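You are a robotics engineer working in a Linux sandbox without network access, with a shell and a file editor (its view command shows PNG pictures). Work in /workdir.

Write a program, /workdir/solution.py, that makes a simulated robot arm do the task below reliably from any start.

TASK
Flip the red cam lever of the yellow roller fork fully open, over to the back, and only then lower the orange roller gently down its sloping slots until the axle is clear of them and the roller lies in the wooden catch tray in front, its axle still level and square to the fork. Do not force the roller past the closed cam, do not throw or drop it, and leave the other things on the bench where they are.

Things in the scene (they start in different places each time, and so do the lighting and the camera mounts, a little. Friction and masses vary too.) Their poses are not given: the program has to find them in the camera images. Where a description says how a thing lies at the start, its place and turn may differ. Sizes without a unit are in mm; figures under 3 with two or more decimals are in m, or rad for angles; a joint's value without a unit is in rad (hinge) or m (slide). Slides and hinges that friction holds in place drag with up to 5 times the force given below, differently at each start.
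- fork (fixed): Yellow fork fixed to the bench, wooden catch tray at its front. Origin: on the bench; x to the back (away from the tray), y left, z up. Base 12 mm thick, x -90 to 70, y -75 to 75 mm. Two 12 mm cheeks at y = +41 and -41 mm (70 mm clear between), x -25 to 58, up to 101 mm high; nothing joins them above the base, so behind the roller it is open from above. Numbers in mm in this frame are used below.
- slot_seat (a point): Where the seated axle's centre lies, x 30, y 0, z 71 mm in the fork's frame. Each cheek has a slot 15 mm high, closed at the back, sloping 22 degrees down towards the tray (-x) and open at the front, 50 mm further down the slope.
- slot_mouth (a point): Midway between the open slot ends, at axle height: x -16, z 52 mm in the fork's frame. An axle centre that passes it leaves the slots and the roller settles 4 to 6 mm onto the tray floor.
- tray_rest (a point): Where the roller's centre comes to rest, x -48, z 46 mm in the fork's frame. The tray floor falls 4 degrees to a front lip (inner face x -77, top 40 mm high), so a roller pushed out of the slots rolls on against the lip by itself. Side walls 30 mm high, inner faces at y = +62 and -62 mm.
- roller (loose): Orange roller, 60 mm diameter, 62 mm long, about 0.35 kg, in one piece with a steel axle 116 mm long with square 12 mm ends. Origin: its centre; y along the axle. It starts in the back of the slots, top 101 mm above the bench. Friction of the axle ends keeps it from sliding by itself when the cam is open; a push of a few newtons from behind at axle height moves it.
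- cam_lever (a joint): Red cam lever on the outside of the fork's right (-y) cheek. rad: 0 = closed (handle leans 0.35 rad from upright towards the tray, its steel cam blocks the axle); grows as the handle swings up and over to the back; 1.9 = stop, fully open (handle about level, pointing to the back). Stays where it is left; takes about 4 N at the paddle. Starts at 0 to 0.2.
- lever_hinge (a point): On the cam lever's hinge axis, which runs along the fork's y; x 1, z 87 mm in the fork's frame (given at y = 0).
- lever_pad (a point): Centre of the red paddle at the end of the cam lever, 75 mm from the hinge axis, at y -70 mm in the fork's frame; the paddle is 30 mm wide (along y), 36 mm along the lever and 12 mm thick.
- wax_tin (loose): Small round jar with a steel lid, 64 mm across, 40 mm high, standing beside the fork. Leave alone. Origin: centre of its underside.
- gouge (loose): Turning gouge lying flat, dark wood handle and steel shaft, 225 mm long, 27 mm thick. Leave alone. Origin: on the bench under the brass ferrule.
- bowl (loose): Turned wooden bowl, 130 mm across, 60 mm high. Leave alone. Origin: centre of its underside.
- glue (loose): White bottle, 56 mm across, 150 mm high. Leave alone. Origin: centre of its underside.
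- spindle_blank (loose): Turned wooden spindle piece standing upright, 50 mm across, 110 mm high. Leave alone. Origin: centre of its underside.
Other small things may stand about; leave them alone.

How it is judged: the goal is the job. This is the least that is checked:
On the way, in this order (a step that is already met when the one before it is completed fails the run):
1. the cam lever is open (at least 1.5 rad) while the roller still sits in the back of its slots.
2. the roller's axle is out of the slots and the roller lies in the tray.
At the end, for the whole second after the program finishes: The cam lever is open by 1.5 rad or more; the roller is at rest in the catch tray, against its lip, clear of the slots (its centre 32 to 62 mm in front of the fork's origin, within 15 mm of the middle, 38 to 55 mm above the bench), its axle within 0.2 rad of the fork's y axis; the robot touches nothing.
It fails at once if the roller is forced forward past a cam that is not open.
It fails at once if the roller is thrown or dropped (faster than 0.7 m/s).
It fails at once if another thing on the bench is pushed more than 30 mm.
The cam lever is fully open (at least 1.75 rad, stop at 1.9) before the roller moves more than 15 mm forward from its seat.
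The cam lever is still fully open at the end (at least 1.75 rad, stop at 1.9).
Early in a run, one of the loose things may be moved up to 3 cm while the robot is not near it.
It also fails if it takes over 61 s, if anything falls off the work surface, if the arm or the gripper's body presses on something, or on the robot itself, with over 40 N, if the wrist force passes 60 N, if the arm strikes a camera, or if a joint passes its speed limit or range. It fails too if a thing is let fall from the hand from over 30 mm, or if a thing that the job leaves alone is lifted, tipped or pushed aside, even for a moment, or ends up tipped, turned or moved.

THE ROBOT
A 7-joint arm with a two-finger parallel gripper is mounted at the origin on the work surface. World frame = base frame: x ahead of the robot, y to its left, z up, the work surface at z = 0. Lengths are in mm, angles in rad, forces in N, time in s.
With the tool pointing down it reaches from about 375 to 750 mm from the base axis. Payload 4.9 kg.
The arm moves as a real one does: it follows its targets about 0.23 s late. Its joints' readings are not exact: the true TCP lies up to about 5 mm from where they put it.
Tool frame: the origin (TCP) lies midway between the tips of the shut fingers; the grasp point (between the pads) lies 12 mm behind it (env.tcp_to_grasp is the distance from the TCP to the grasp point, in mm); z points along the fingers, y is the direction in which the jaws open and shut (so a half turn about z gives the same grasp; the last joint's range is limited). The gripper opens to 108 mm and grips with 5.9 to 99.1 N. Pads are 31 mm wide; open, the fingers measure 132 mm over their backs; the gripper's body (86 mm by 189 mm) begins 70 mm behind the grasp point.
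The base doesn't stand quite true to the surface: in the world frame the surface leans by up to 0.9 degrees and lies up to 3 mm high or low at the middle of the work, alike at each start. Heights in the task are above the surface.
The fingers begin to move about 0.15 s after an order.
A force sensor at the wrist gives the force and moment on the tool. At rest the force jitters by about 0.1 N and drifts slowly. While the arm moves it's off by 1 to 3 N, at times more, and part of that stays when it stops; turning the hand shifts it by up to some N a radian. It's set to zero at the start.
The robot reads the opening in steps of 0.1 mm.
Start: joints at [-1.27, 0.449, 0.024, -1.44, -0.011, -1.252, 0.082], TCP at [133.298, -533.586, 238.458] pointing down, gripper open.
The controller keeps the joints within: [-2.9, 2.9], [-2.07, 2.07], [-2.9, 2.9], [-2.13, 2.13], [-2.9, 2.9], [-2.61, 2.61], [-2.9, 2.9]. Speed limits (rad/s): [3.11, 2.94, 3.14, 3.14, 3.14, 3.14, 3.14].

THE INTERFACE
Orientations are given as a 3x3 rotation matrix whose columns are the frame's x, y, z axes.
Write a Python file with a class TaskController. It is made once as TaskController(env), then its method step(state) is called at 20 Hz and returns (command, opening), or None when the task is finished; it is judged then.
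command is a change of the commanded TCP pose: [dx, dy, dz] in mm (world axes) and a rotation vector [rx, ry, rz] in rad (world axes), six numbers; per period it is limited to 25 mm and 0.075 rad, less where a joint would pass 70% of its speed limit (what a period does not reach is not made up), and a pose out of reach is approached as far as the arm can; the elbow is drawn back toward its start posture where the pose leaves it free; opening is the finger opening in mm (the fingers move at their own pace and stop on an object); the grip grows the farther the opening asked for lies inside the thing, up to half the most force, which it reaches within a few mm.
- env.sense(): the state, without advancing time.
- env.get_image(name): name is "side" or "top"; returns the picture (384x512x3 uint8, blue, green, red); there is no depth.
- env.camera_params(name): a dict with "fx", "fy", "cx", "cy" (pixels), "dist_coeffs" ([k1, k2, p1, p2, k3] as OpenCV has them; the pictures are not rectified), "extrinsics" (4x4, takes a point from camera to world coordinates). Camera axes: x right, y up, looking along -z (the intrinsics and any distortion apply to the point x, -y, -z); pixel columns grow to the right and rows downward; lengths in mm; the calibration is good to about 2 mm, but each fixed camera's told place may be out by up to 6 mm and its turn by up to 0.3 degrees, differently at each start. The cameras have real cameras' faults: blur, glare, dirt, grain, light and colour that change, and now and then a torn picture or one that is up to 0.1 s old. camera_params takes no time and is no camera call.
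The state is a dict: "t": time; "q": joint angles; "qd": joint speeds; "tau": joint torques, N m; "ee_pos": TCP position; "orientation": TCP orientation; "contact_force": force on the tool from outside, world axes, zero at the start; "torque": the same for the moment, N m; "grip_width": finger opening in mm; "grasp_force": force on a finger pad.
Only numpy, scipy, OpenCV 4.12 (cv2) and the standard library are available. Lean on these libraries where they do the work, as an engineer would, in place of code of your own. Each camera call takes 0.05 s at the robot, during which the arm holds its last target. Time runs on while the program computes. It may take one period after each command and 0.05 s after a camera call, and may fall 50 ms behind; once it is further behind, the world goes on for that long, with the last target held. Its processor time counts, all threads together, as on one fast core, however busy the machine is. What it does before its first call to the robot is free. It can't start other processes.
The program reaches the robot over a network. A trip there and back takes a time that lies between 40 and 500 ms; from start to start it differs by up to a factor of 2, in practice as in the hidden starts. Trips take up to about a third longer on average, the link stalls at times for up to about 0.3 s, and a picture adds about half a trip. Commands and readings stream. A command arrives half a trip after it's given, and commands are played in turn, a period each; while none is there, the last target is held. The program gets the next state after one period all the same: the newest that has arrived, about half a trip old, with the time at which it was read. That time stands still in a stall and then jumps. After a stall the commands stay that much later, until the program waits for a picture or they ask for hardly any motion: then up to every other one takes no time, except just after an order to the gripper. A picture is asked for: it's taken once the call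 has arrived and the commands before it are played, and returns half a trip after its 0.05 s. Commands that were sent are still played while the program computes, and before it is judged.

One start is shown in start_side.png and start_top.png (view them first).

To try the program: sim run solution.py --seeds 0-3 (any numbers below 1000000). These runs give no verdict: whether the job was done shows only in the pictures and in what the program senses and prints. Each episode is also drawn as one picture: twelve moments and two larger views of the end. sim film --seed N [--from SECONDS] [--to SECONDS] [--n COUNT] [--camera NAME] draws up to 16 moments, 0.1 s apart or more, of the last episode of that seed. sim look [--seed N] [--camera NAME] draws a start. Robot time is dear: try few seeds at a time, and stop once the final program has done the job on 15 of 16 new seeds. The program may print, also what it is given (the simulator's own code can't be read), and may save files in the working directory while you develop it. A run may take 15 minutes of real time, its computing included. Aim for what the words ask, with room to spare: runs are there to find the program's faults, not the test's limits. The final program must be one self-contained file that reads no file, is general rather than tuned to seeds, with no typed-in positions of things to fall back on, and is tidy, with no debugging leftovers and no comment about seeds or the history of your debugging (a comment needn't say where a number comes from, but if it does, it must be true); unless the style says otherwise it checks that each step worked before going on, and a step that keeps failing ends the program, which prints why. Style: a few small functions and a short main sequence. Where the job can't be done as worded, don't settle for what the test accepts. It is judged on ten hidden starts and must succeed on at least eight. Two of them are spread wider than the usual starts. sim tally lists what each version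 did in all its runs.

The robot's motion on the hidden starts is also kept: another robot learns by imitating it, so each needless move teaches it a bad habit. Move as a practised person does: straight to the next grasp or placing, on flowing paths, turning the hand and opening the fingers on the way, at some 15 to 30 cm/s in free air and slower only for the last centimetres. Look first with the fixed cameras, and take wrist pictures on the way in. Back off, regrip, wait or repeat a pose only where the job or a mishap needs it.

View /workdir/start_side.png

View /workdir/start_top.png

```bash
cd /workdir; ls -la; sim --help; sim run --help; sim look --help; sim film --help; python3 -c "import sys;print(sys.version)"; nproc
```

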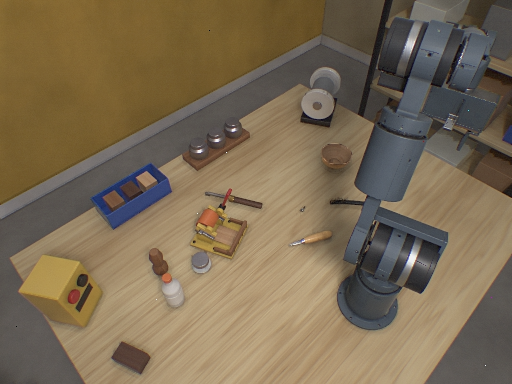

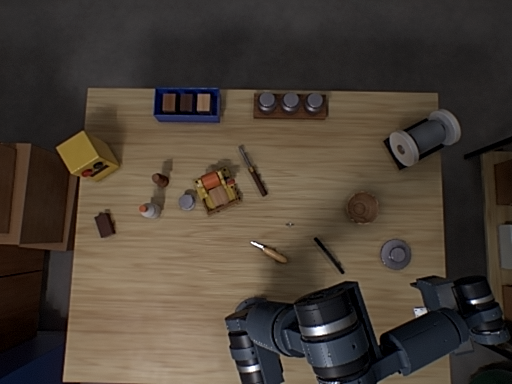

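```text
total 544
drwxr-xr-x  3 agent agent   4096 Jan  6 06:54 .
drwxr-xr-x 23 root  root    4096 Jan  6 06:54 ..
drwxr-xr-x  2 agent agent   4096 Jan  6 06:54 pics
-rw-r--r--  1 agent agent 292303 Jan  1  1970 start_side.png
-rw-r--r--  1 agent agent 248252 Jan  1  1970 start_top.png
usage: sim [-h] {run,look,film,tally} ...

positional arguments:
  {run,look,film,tally}

options:
  -h, --help            show this help message and exit
usage: sim run [-h] [--seeds SEEDS] [--film] program

positional arguments:
  program

options:
  -h, --help     show this help message and exit
  --seeds SEEDS
  --film
usage: sim look [-h] [--seed SEED] [--camera CAMERA]

options:
  -h, --help       show this help message and exit
  --seed SEED
  --camera CAMERA
usage: sim film [-h] [--seed SEED] [--from START] [--to STOP] [--n N]
                [--camera CAMERA]

options:
  -h, --help       show this help message and exit
  --seed SEED
  --from START
  --to STOP
  --n N
  --camera CAMERA
3.13.15 (main, Aug  5 2026, 12:25:43) [GCC 15.3.0]
4
```

```bash
cd /workdir; ls pics; for s in 0 1; do sim look --seed $s; done; ls -la . pics; python3 -c "
import cv2,numpy as np
a=cv2.imread('start_side.png');b=cv2.imread('start_top.png');print(a.shape)
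A=cv2.resize(a[175:275,170:270],None,fx=8,fy=8,interpolation=cv2.INTER_CUBIC);B=cv2.resize(b[140:240,170:270],None,fx=8,fy=8,interpolation=cv2.INTER_CUBIC)
cv2.imwrite('z.png',np.hstack([A,B]))"
```

View /workdir/z.png

```text
picture: /workdir/pics/look_1.png
picture: /workdir/pics/look_2.png
.:
total 544
drwxr-xr-x  3 agent agent   4096 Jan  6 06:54 .
drwxr-xr-x 23 root  root    4096 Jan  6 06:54 ..
drwxr-xr-x  2 agent agent   4096 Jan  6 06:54 pics
-rw-r--r--  1 agent agent 292303 Jan  1  1970 start_side.png
-rw-r--r--  1 agent agent 248252 Jan  1  1970 start_top.png

pics:
total 556
drwxr-xr-x 2 agent agent   4096 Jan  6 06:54 .
drwxr-xr-x 3 agent agent   4096 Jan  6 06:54 ..
-rw-r--r-- 1 agent agent 275483 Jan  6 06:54 look_1.png
-rw-r--r-- 1 agent agent 281178 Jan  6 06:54 look_2.png
(384, 512, 3)
```

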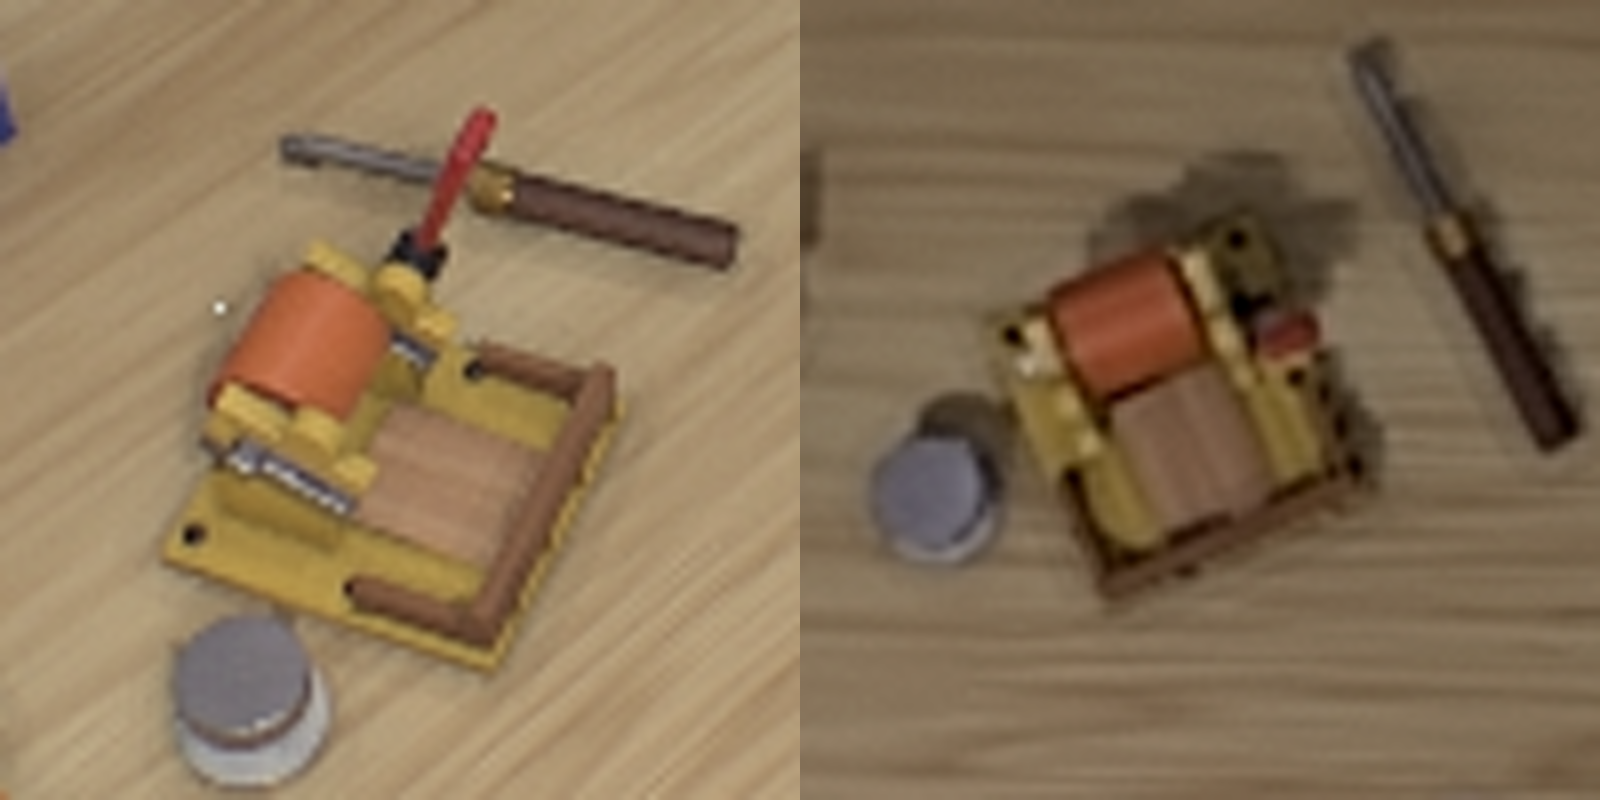

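```bash
cd /workdir; mkdir -p data; cat > cap.py <<'E'
import numpy as np, pickle, time, glob
class TaskController:
    def __init__(s, env):
        s.env=env
    def step(s, st):
        e=s.env; d={'st':st}
        for c in ('top','side'):
            d[c]=[e.get_image(c) for _ in range(2)]; d[c+'_p']=e.camera_params(c)
        print(st, e.sense()['t'], [a for a in dir(e) if a[0]!='_'], e.tcp_to_grasp); print(d['top_p'],d['side_p'])
        n=len(glob.glob('/workdir/data/c*.pkl'))
        pickle.dump(d,open('/workdir/data/c%d.pkl'%time.time_ns(),'wb'))
        return None
E
sim run cap.py --seeds 0-1; ls data pics
```

View /workdir/pics/look_1.png

```text
seed 0: ran (2.51 s)
  peaks (forces smoothed over 0.04 s; joint_speed as a share of its limit): {'wrist_N': 0.03, 'joint_speed': 0.0}
  printed:
    {'t': 0.0, 'q': array([-1.26980676,  0.4493166 ,  0.02435677, -1.44056745, -0.01105301,
           -1.2523372 ,  0.08160854]), 'qd': array([-0.00099003, -0.00056893, -0.00070983, -0.00036961,  0.00036931,
            0.00187831,  0.00034454]), 'tau': array([ 3.38560651e-02, -4.44161426e+01, -2.05869594e+00,  1.47358012e+01,
           -8.55981001e-01, -3.27667560e-02,  5.85515708e-02]), 'ee_pos': array([ 133.28121809, -533.40111694,  238.31601022]), 'orientation': array([[ 2.42349796e-01, -9.70188935e-01, -7.97987323e-05],
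           [-9.70188810e-01, -2.42349805e-01,  4.94584321e-04],
           [-4.99179443e-04, -4.24425723e-05, -9.99999875e-01]]), 'contact_force': array([0., 0., 0.]), 'torque': array([-0.00204012, -0.00131962, -0.00306866]), 'grasp_force': 0.0, 'grip_width': 107.502} 1.1083 ['Unreachable', 'camera_params', 'get_image', 'sense', 'tcp_to_grasp'] 11.5
    {'fx': 348.8213333333333, 'fy': 348.8213333333333, 'cx': 255.5, 'cy': 191.5, 'dist_coeffs': array([-0.05,  0.06,  0.  ,  0.  ,  0.  ]), 'extrinsics': array([[-7.36315674e-03,  9.91857698e-01, -1.27138079e-01,
             3.40894490e+02],
           [-9.99880680e-01, -5.57613287e-03,  1.44059740e-02,
             5.52505950e+00],
           [ 1.35797374e-02,  1.27228982e-01,  9.91780408e-01,
             1.38630754e+03],
           [ 0.00000000e+00,  0.00000000e+00,  0.00000000e+00,
             1.00000000e+00]])} {'fx': 369.616, 'fy': 369.728, 'cx': 258.42266666666666, 'cy': 193.20133333333334, 'dist_coeffs': array([ 5.900e-03, -4.444e-02, -1.500e-04, -7.000e-05,  3.001e-02]), 'extrinsics': array([[-6.77429277e-01,  5.52617086e-01, -4.85493492e-01,
            -1.21623009e+02],
           [-7.35377614e-01, -4.92998502e-01,  4.64943266e-01,
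             5.86538040e+02],
           [ 1.75880285e-02,  6.71987227e-01,  7.40353854e-01,
             1.06588983e+03],
           [ 0.00000000e+00,  0.00000000e+00,  0.00000000e+00,
             1.00000000e+00]])}
seed 1: ran (2.61 s)
  peaks (forces smoothed over 0.04 s; joint_speed as a share of its limit): {'wrist_N': 0.03, 'joint_speed': 0.0}
  printed:
    {'t': 0.0, 'q': array([-1.2698011 ,  0.44932178,  0.02434887, -1.44057308, -0.01105141,
           -1.25232223,  0.08159735]), 'qd': array([-0.00084915, -0.00021114,  0.00112825,  0.00046384,  0.00049024,
            0.00114703,  0.00062056]), 'tau': array([ 4.23920169e-02, -4.43526271e+01, -2.02816168e+00,  1.48114094e+01,
           -7.99402121e-01, -8.37232024e-03,  5.75570875e-02]), 'ee_pos': array([ 133.28138908, -533.4028461 ,  238.31152354]), 'orientation': array([[ 2.42358812e-01, -9.70186683e-01, -8.01595096e-05],
           [-9.70186560e-01, -2.42358822e-01,  4.90171137e-04],
           [-4.94984874e-04, -4.10276157e-05, -9.99999877e-01]]), 'contact_force': array([0., 0., 0.]), 'torque': array([ 0.00302818, -0.00692834,  0.00204982]), 'grasp_force': 0.0, 'grip_width': 107.502} 1.2083 ['Unreachable', 'camera_params', 'get_image', 'sense', 'tcp_to_grasp'] 11.5
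    {'fx': 348.8213333333333, 'fy': 348.8213333333333, 'cx': 255.5, 'cy': 191.5, 'dist_coeffs': array([-0.05,  0.06,  0.  ,  0.  ,  0.  ]), 'extrinsics': array([[-2.00356206e-02,  9.90618970e-01, -1.35176292e-01,
             3.23305667e+02],
           [-9.99766121e-01, -1.87500721e-02,  1.07767242e-02,
             1.63510854e+01],
           [ 8.14106223e-03,  1.35360596e-01,  9.90762955e-01,
             1.40716823e+03],
           [ 0.00000000e+00,  0.00000000e+00,  0.00000000e+00,
             1.00000000e+00]])} {'fx': 369.616, 'fy': 369.728, 'cx': 258.42266666666666, 'cy': 193.20133333333334, 'dist_coeffs': array([ 5.900e-03, -4.444e-02, -1.500e-04, -7.000e-05,  3.001e-02]), 'extrinsics': array([[-7.01688246e-01,  5.26333411e-01, -4.80215312e-01,
            -1.22112923e+02],
           [-7.12432954e-01, -5.26397517e-01,  4.64052735e-01,
             6.01040248e+02],
           [-8.53768886e-03,  6.67741563e-01,  7.44344217e-01,
             1.08013202e+03],
           [ 0.00000000e+00,  0.00000000e+00,  0.00000000e+00,
             1.00000000e+00]])}
2 run
data:
c1799218516853994250.pkl
c1799218517094359557.pkl

pics:
look_1.png
look_2.png
```

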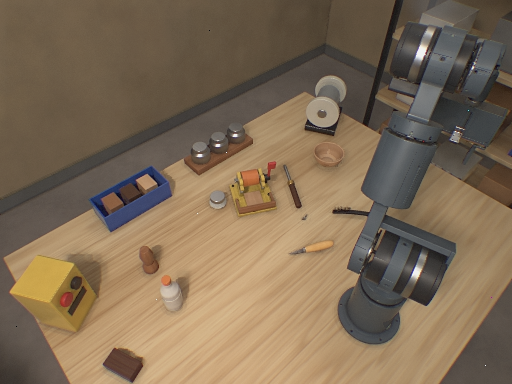

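```bash
cd /workdir; sed -i '/print(/d' cap.py; sim run cap.py --seeds 2-13 | grep seed; cat > mont.py <<'E'
import pickle,glob,cv2,numpy as np
D=[pickle.load(open(f,'rb')) for f in sorted(glob.glob('data/c*.pkl'))]
for c,(y0,y1,x0,x1) in (('top',(100,280,130,370)),('side',(110,290,130,370))):
    T=[cv2.resize(d[c][0][y0:y1,x0:x1],None,fx=2,fy=2,interpolation=cv2.INTER_CUBIC) for d in D]
    while len(T)%4:T.append(T[0]*0)
    cv2.imwrite(c+'_m.png',np.vstack([np.hstack(T[i:i+4]) for i in range(0,len(T),4)]))
E
python3 mont.py
```

View /workdir/top_m.png

View /workdir/side_m.png

```text
seed 2: ran (2.28 s)
seed 3: ran (2.4 s)
seed 4: ran (2.11 s)
seed 5: ran (2.73 s)
seed 6: ran (2.78 s)
seed 7: ran (2.15 s)
seed 8: ran (2.63 s)
seed 9: ran (2.13 s)
seed 10: ran (2.23 s)
seed 11: ran (2.6 s)
seed 12: ran (2.63 s)
seed 13: ran (2.38 s)
```

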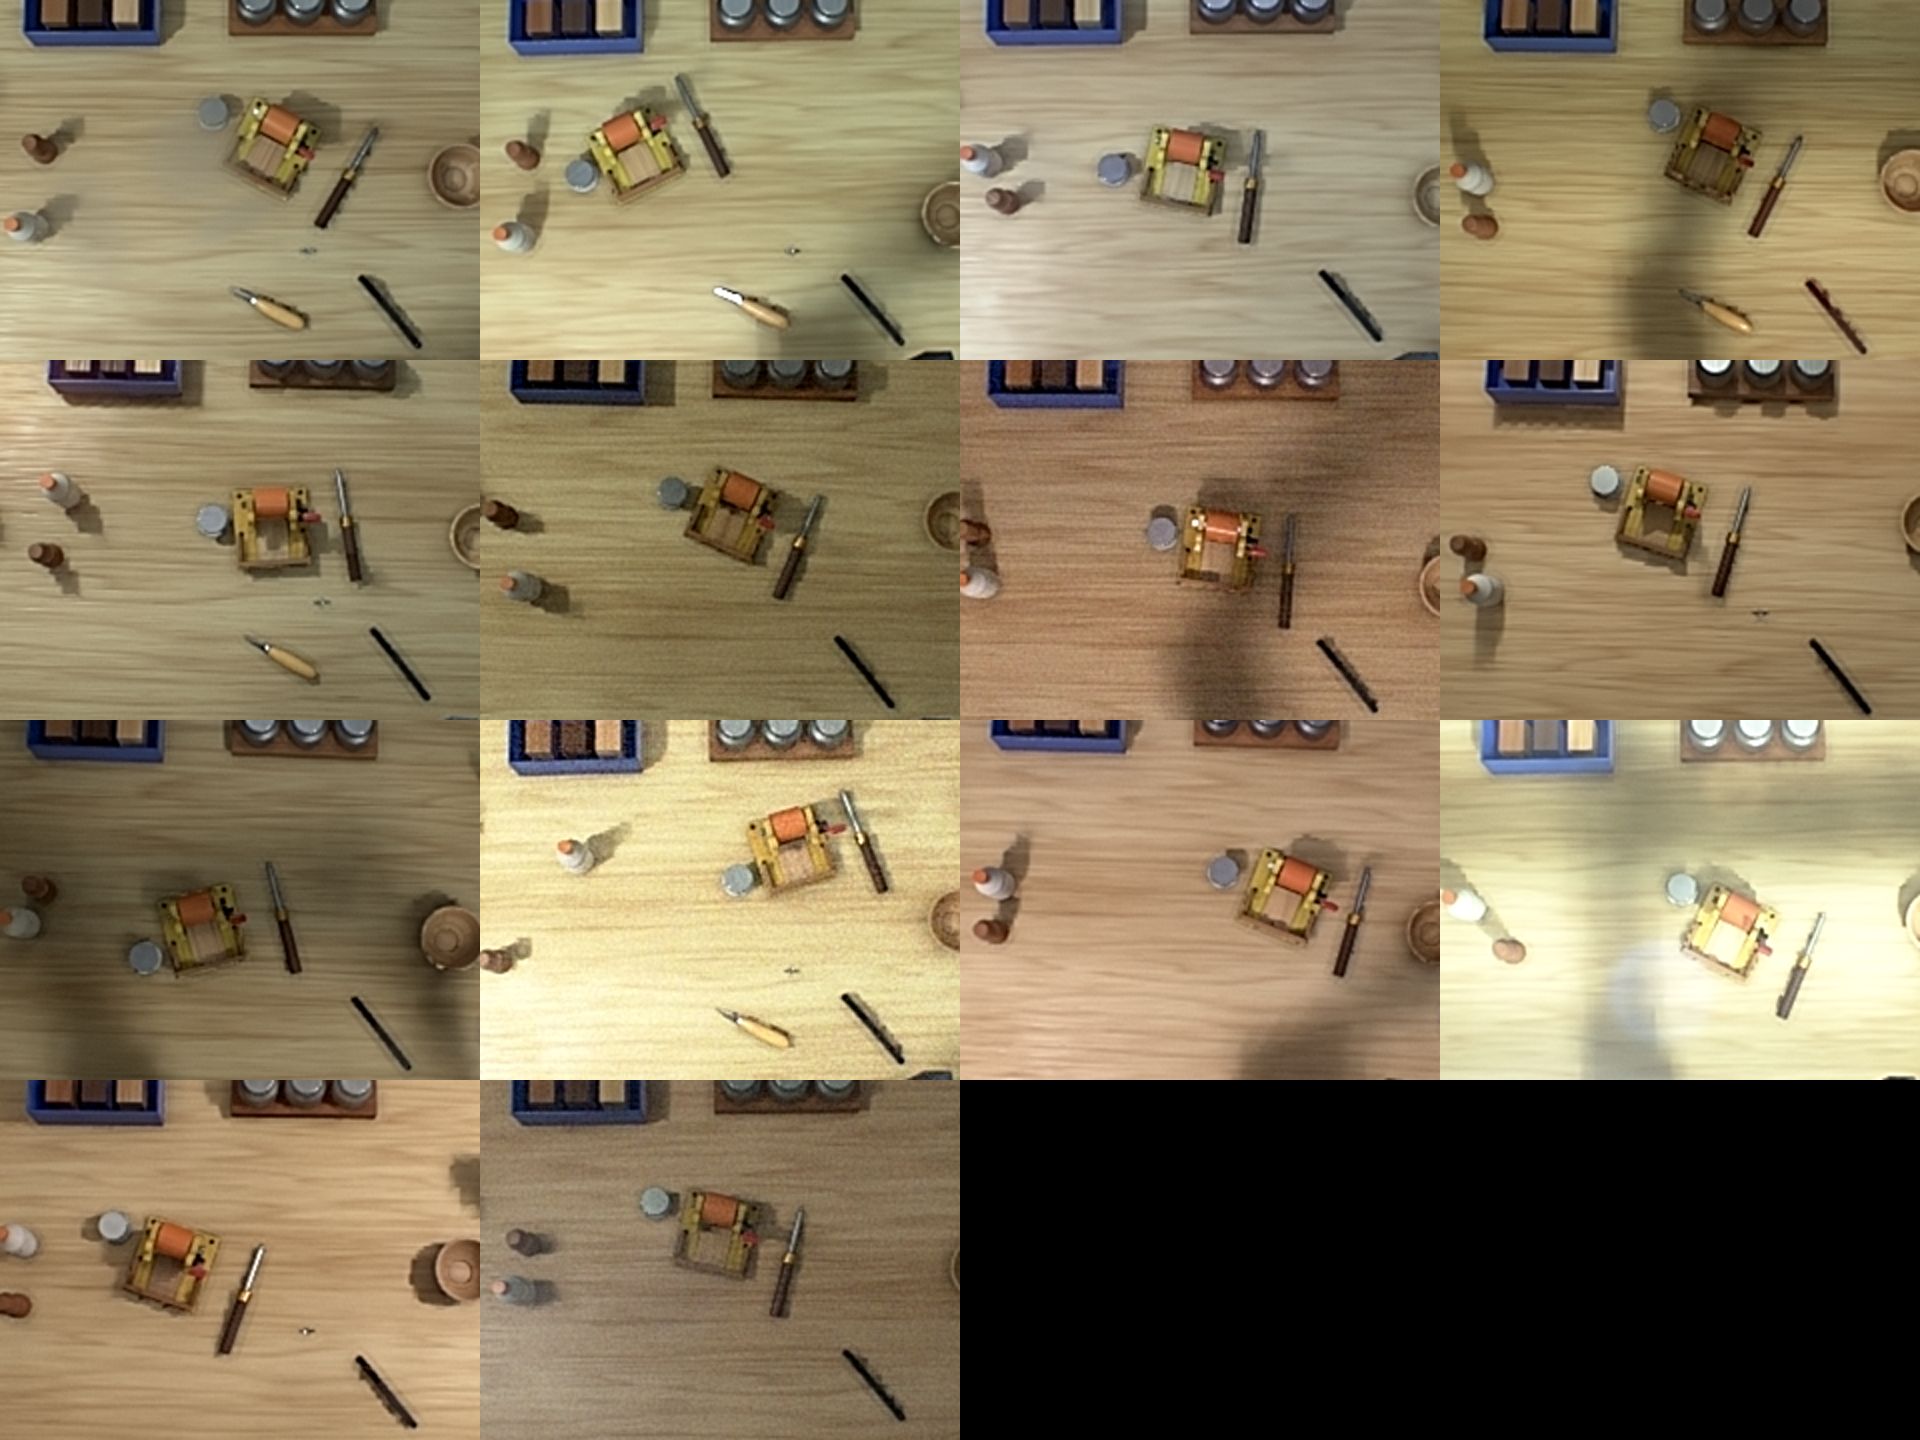

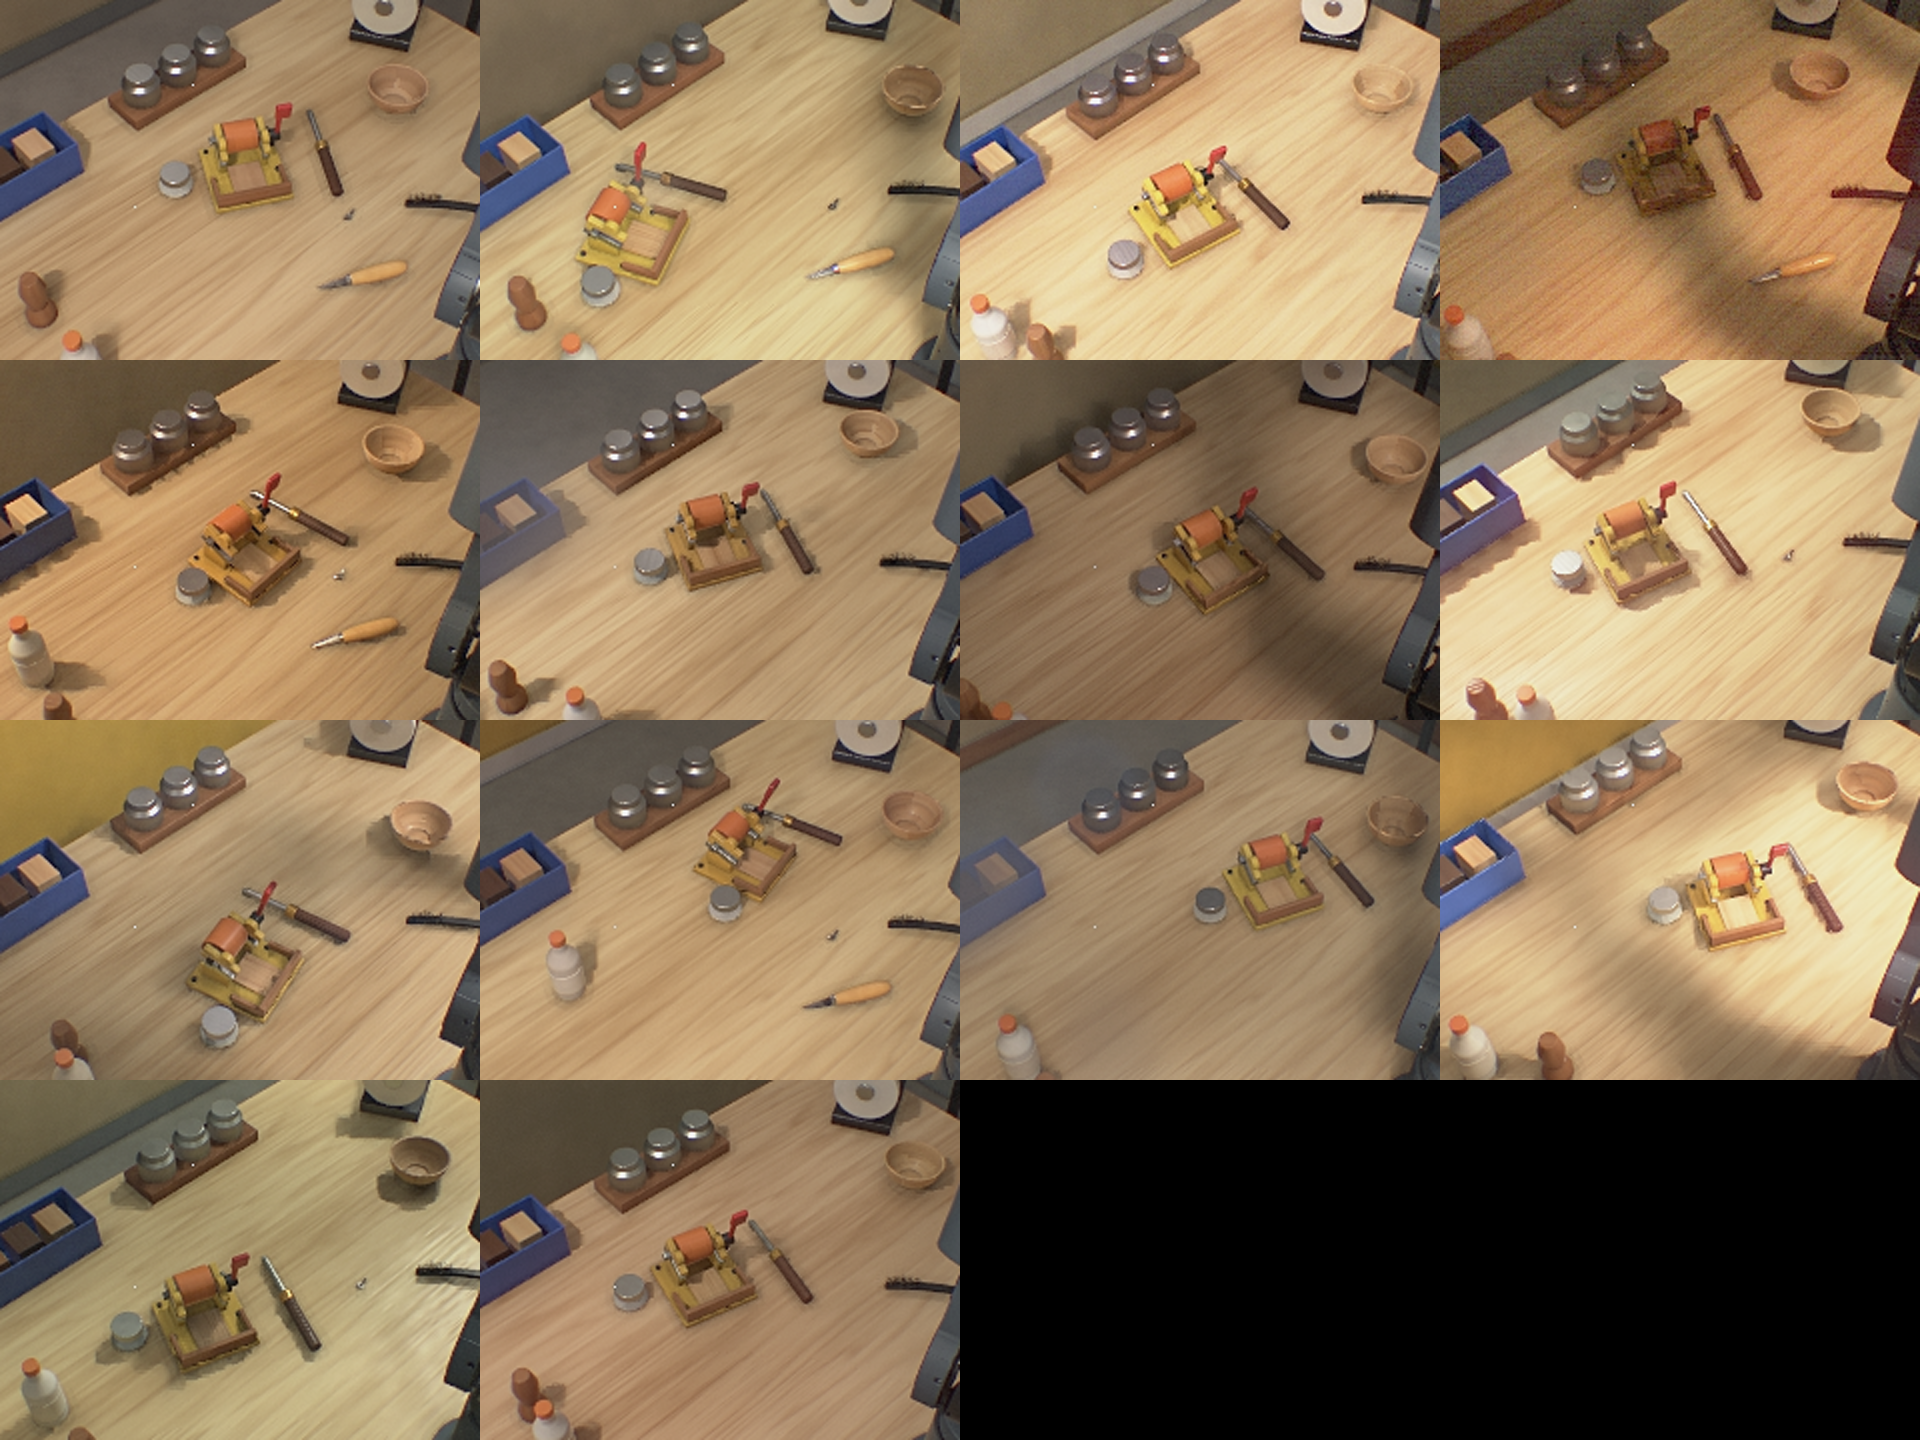

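```bash
cd /workdir; python3 -c "
import pickle,glob,cv2,numpy as np
D=[pickle.load(open(f,'rb')) for f in sorted(glob.glob('data/c*.pkl'))]
def c(i,cam,x,y):
    a=np.mean(D[i][cam],0).astype('u1');return cv2.resize(a[y-36:y+36,x-36:x+36],None,fx=8,fy=8,interpolation=cv2.INTER_LANCZOS4)
cv2.imwrite('z.png',np.vstack([np.hstack([c(0,'side',255,190),c(1,'side',206,216),c(2,'side',243,212)]),np.hstack([c(4,'top',266,184),c(2,'top',241,184),c(12,'top',216,191)])]))
"
```

View /workdir/z.png

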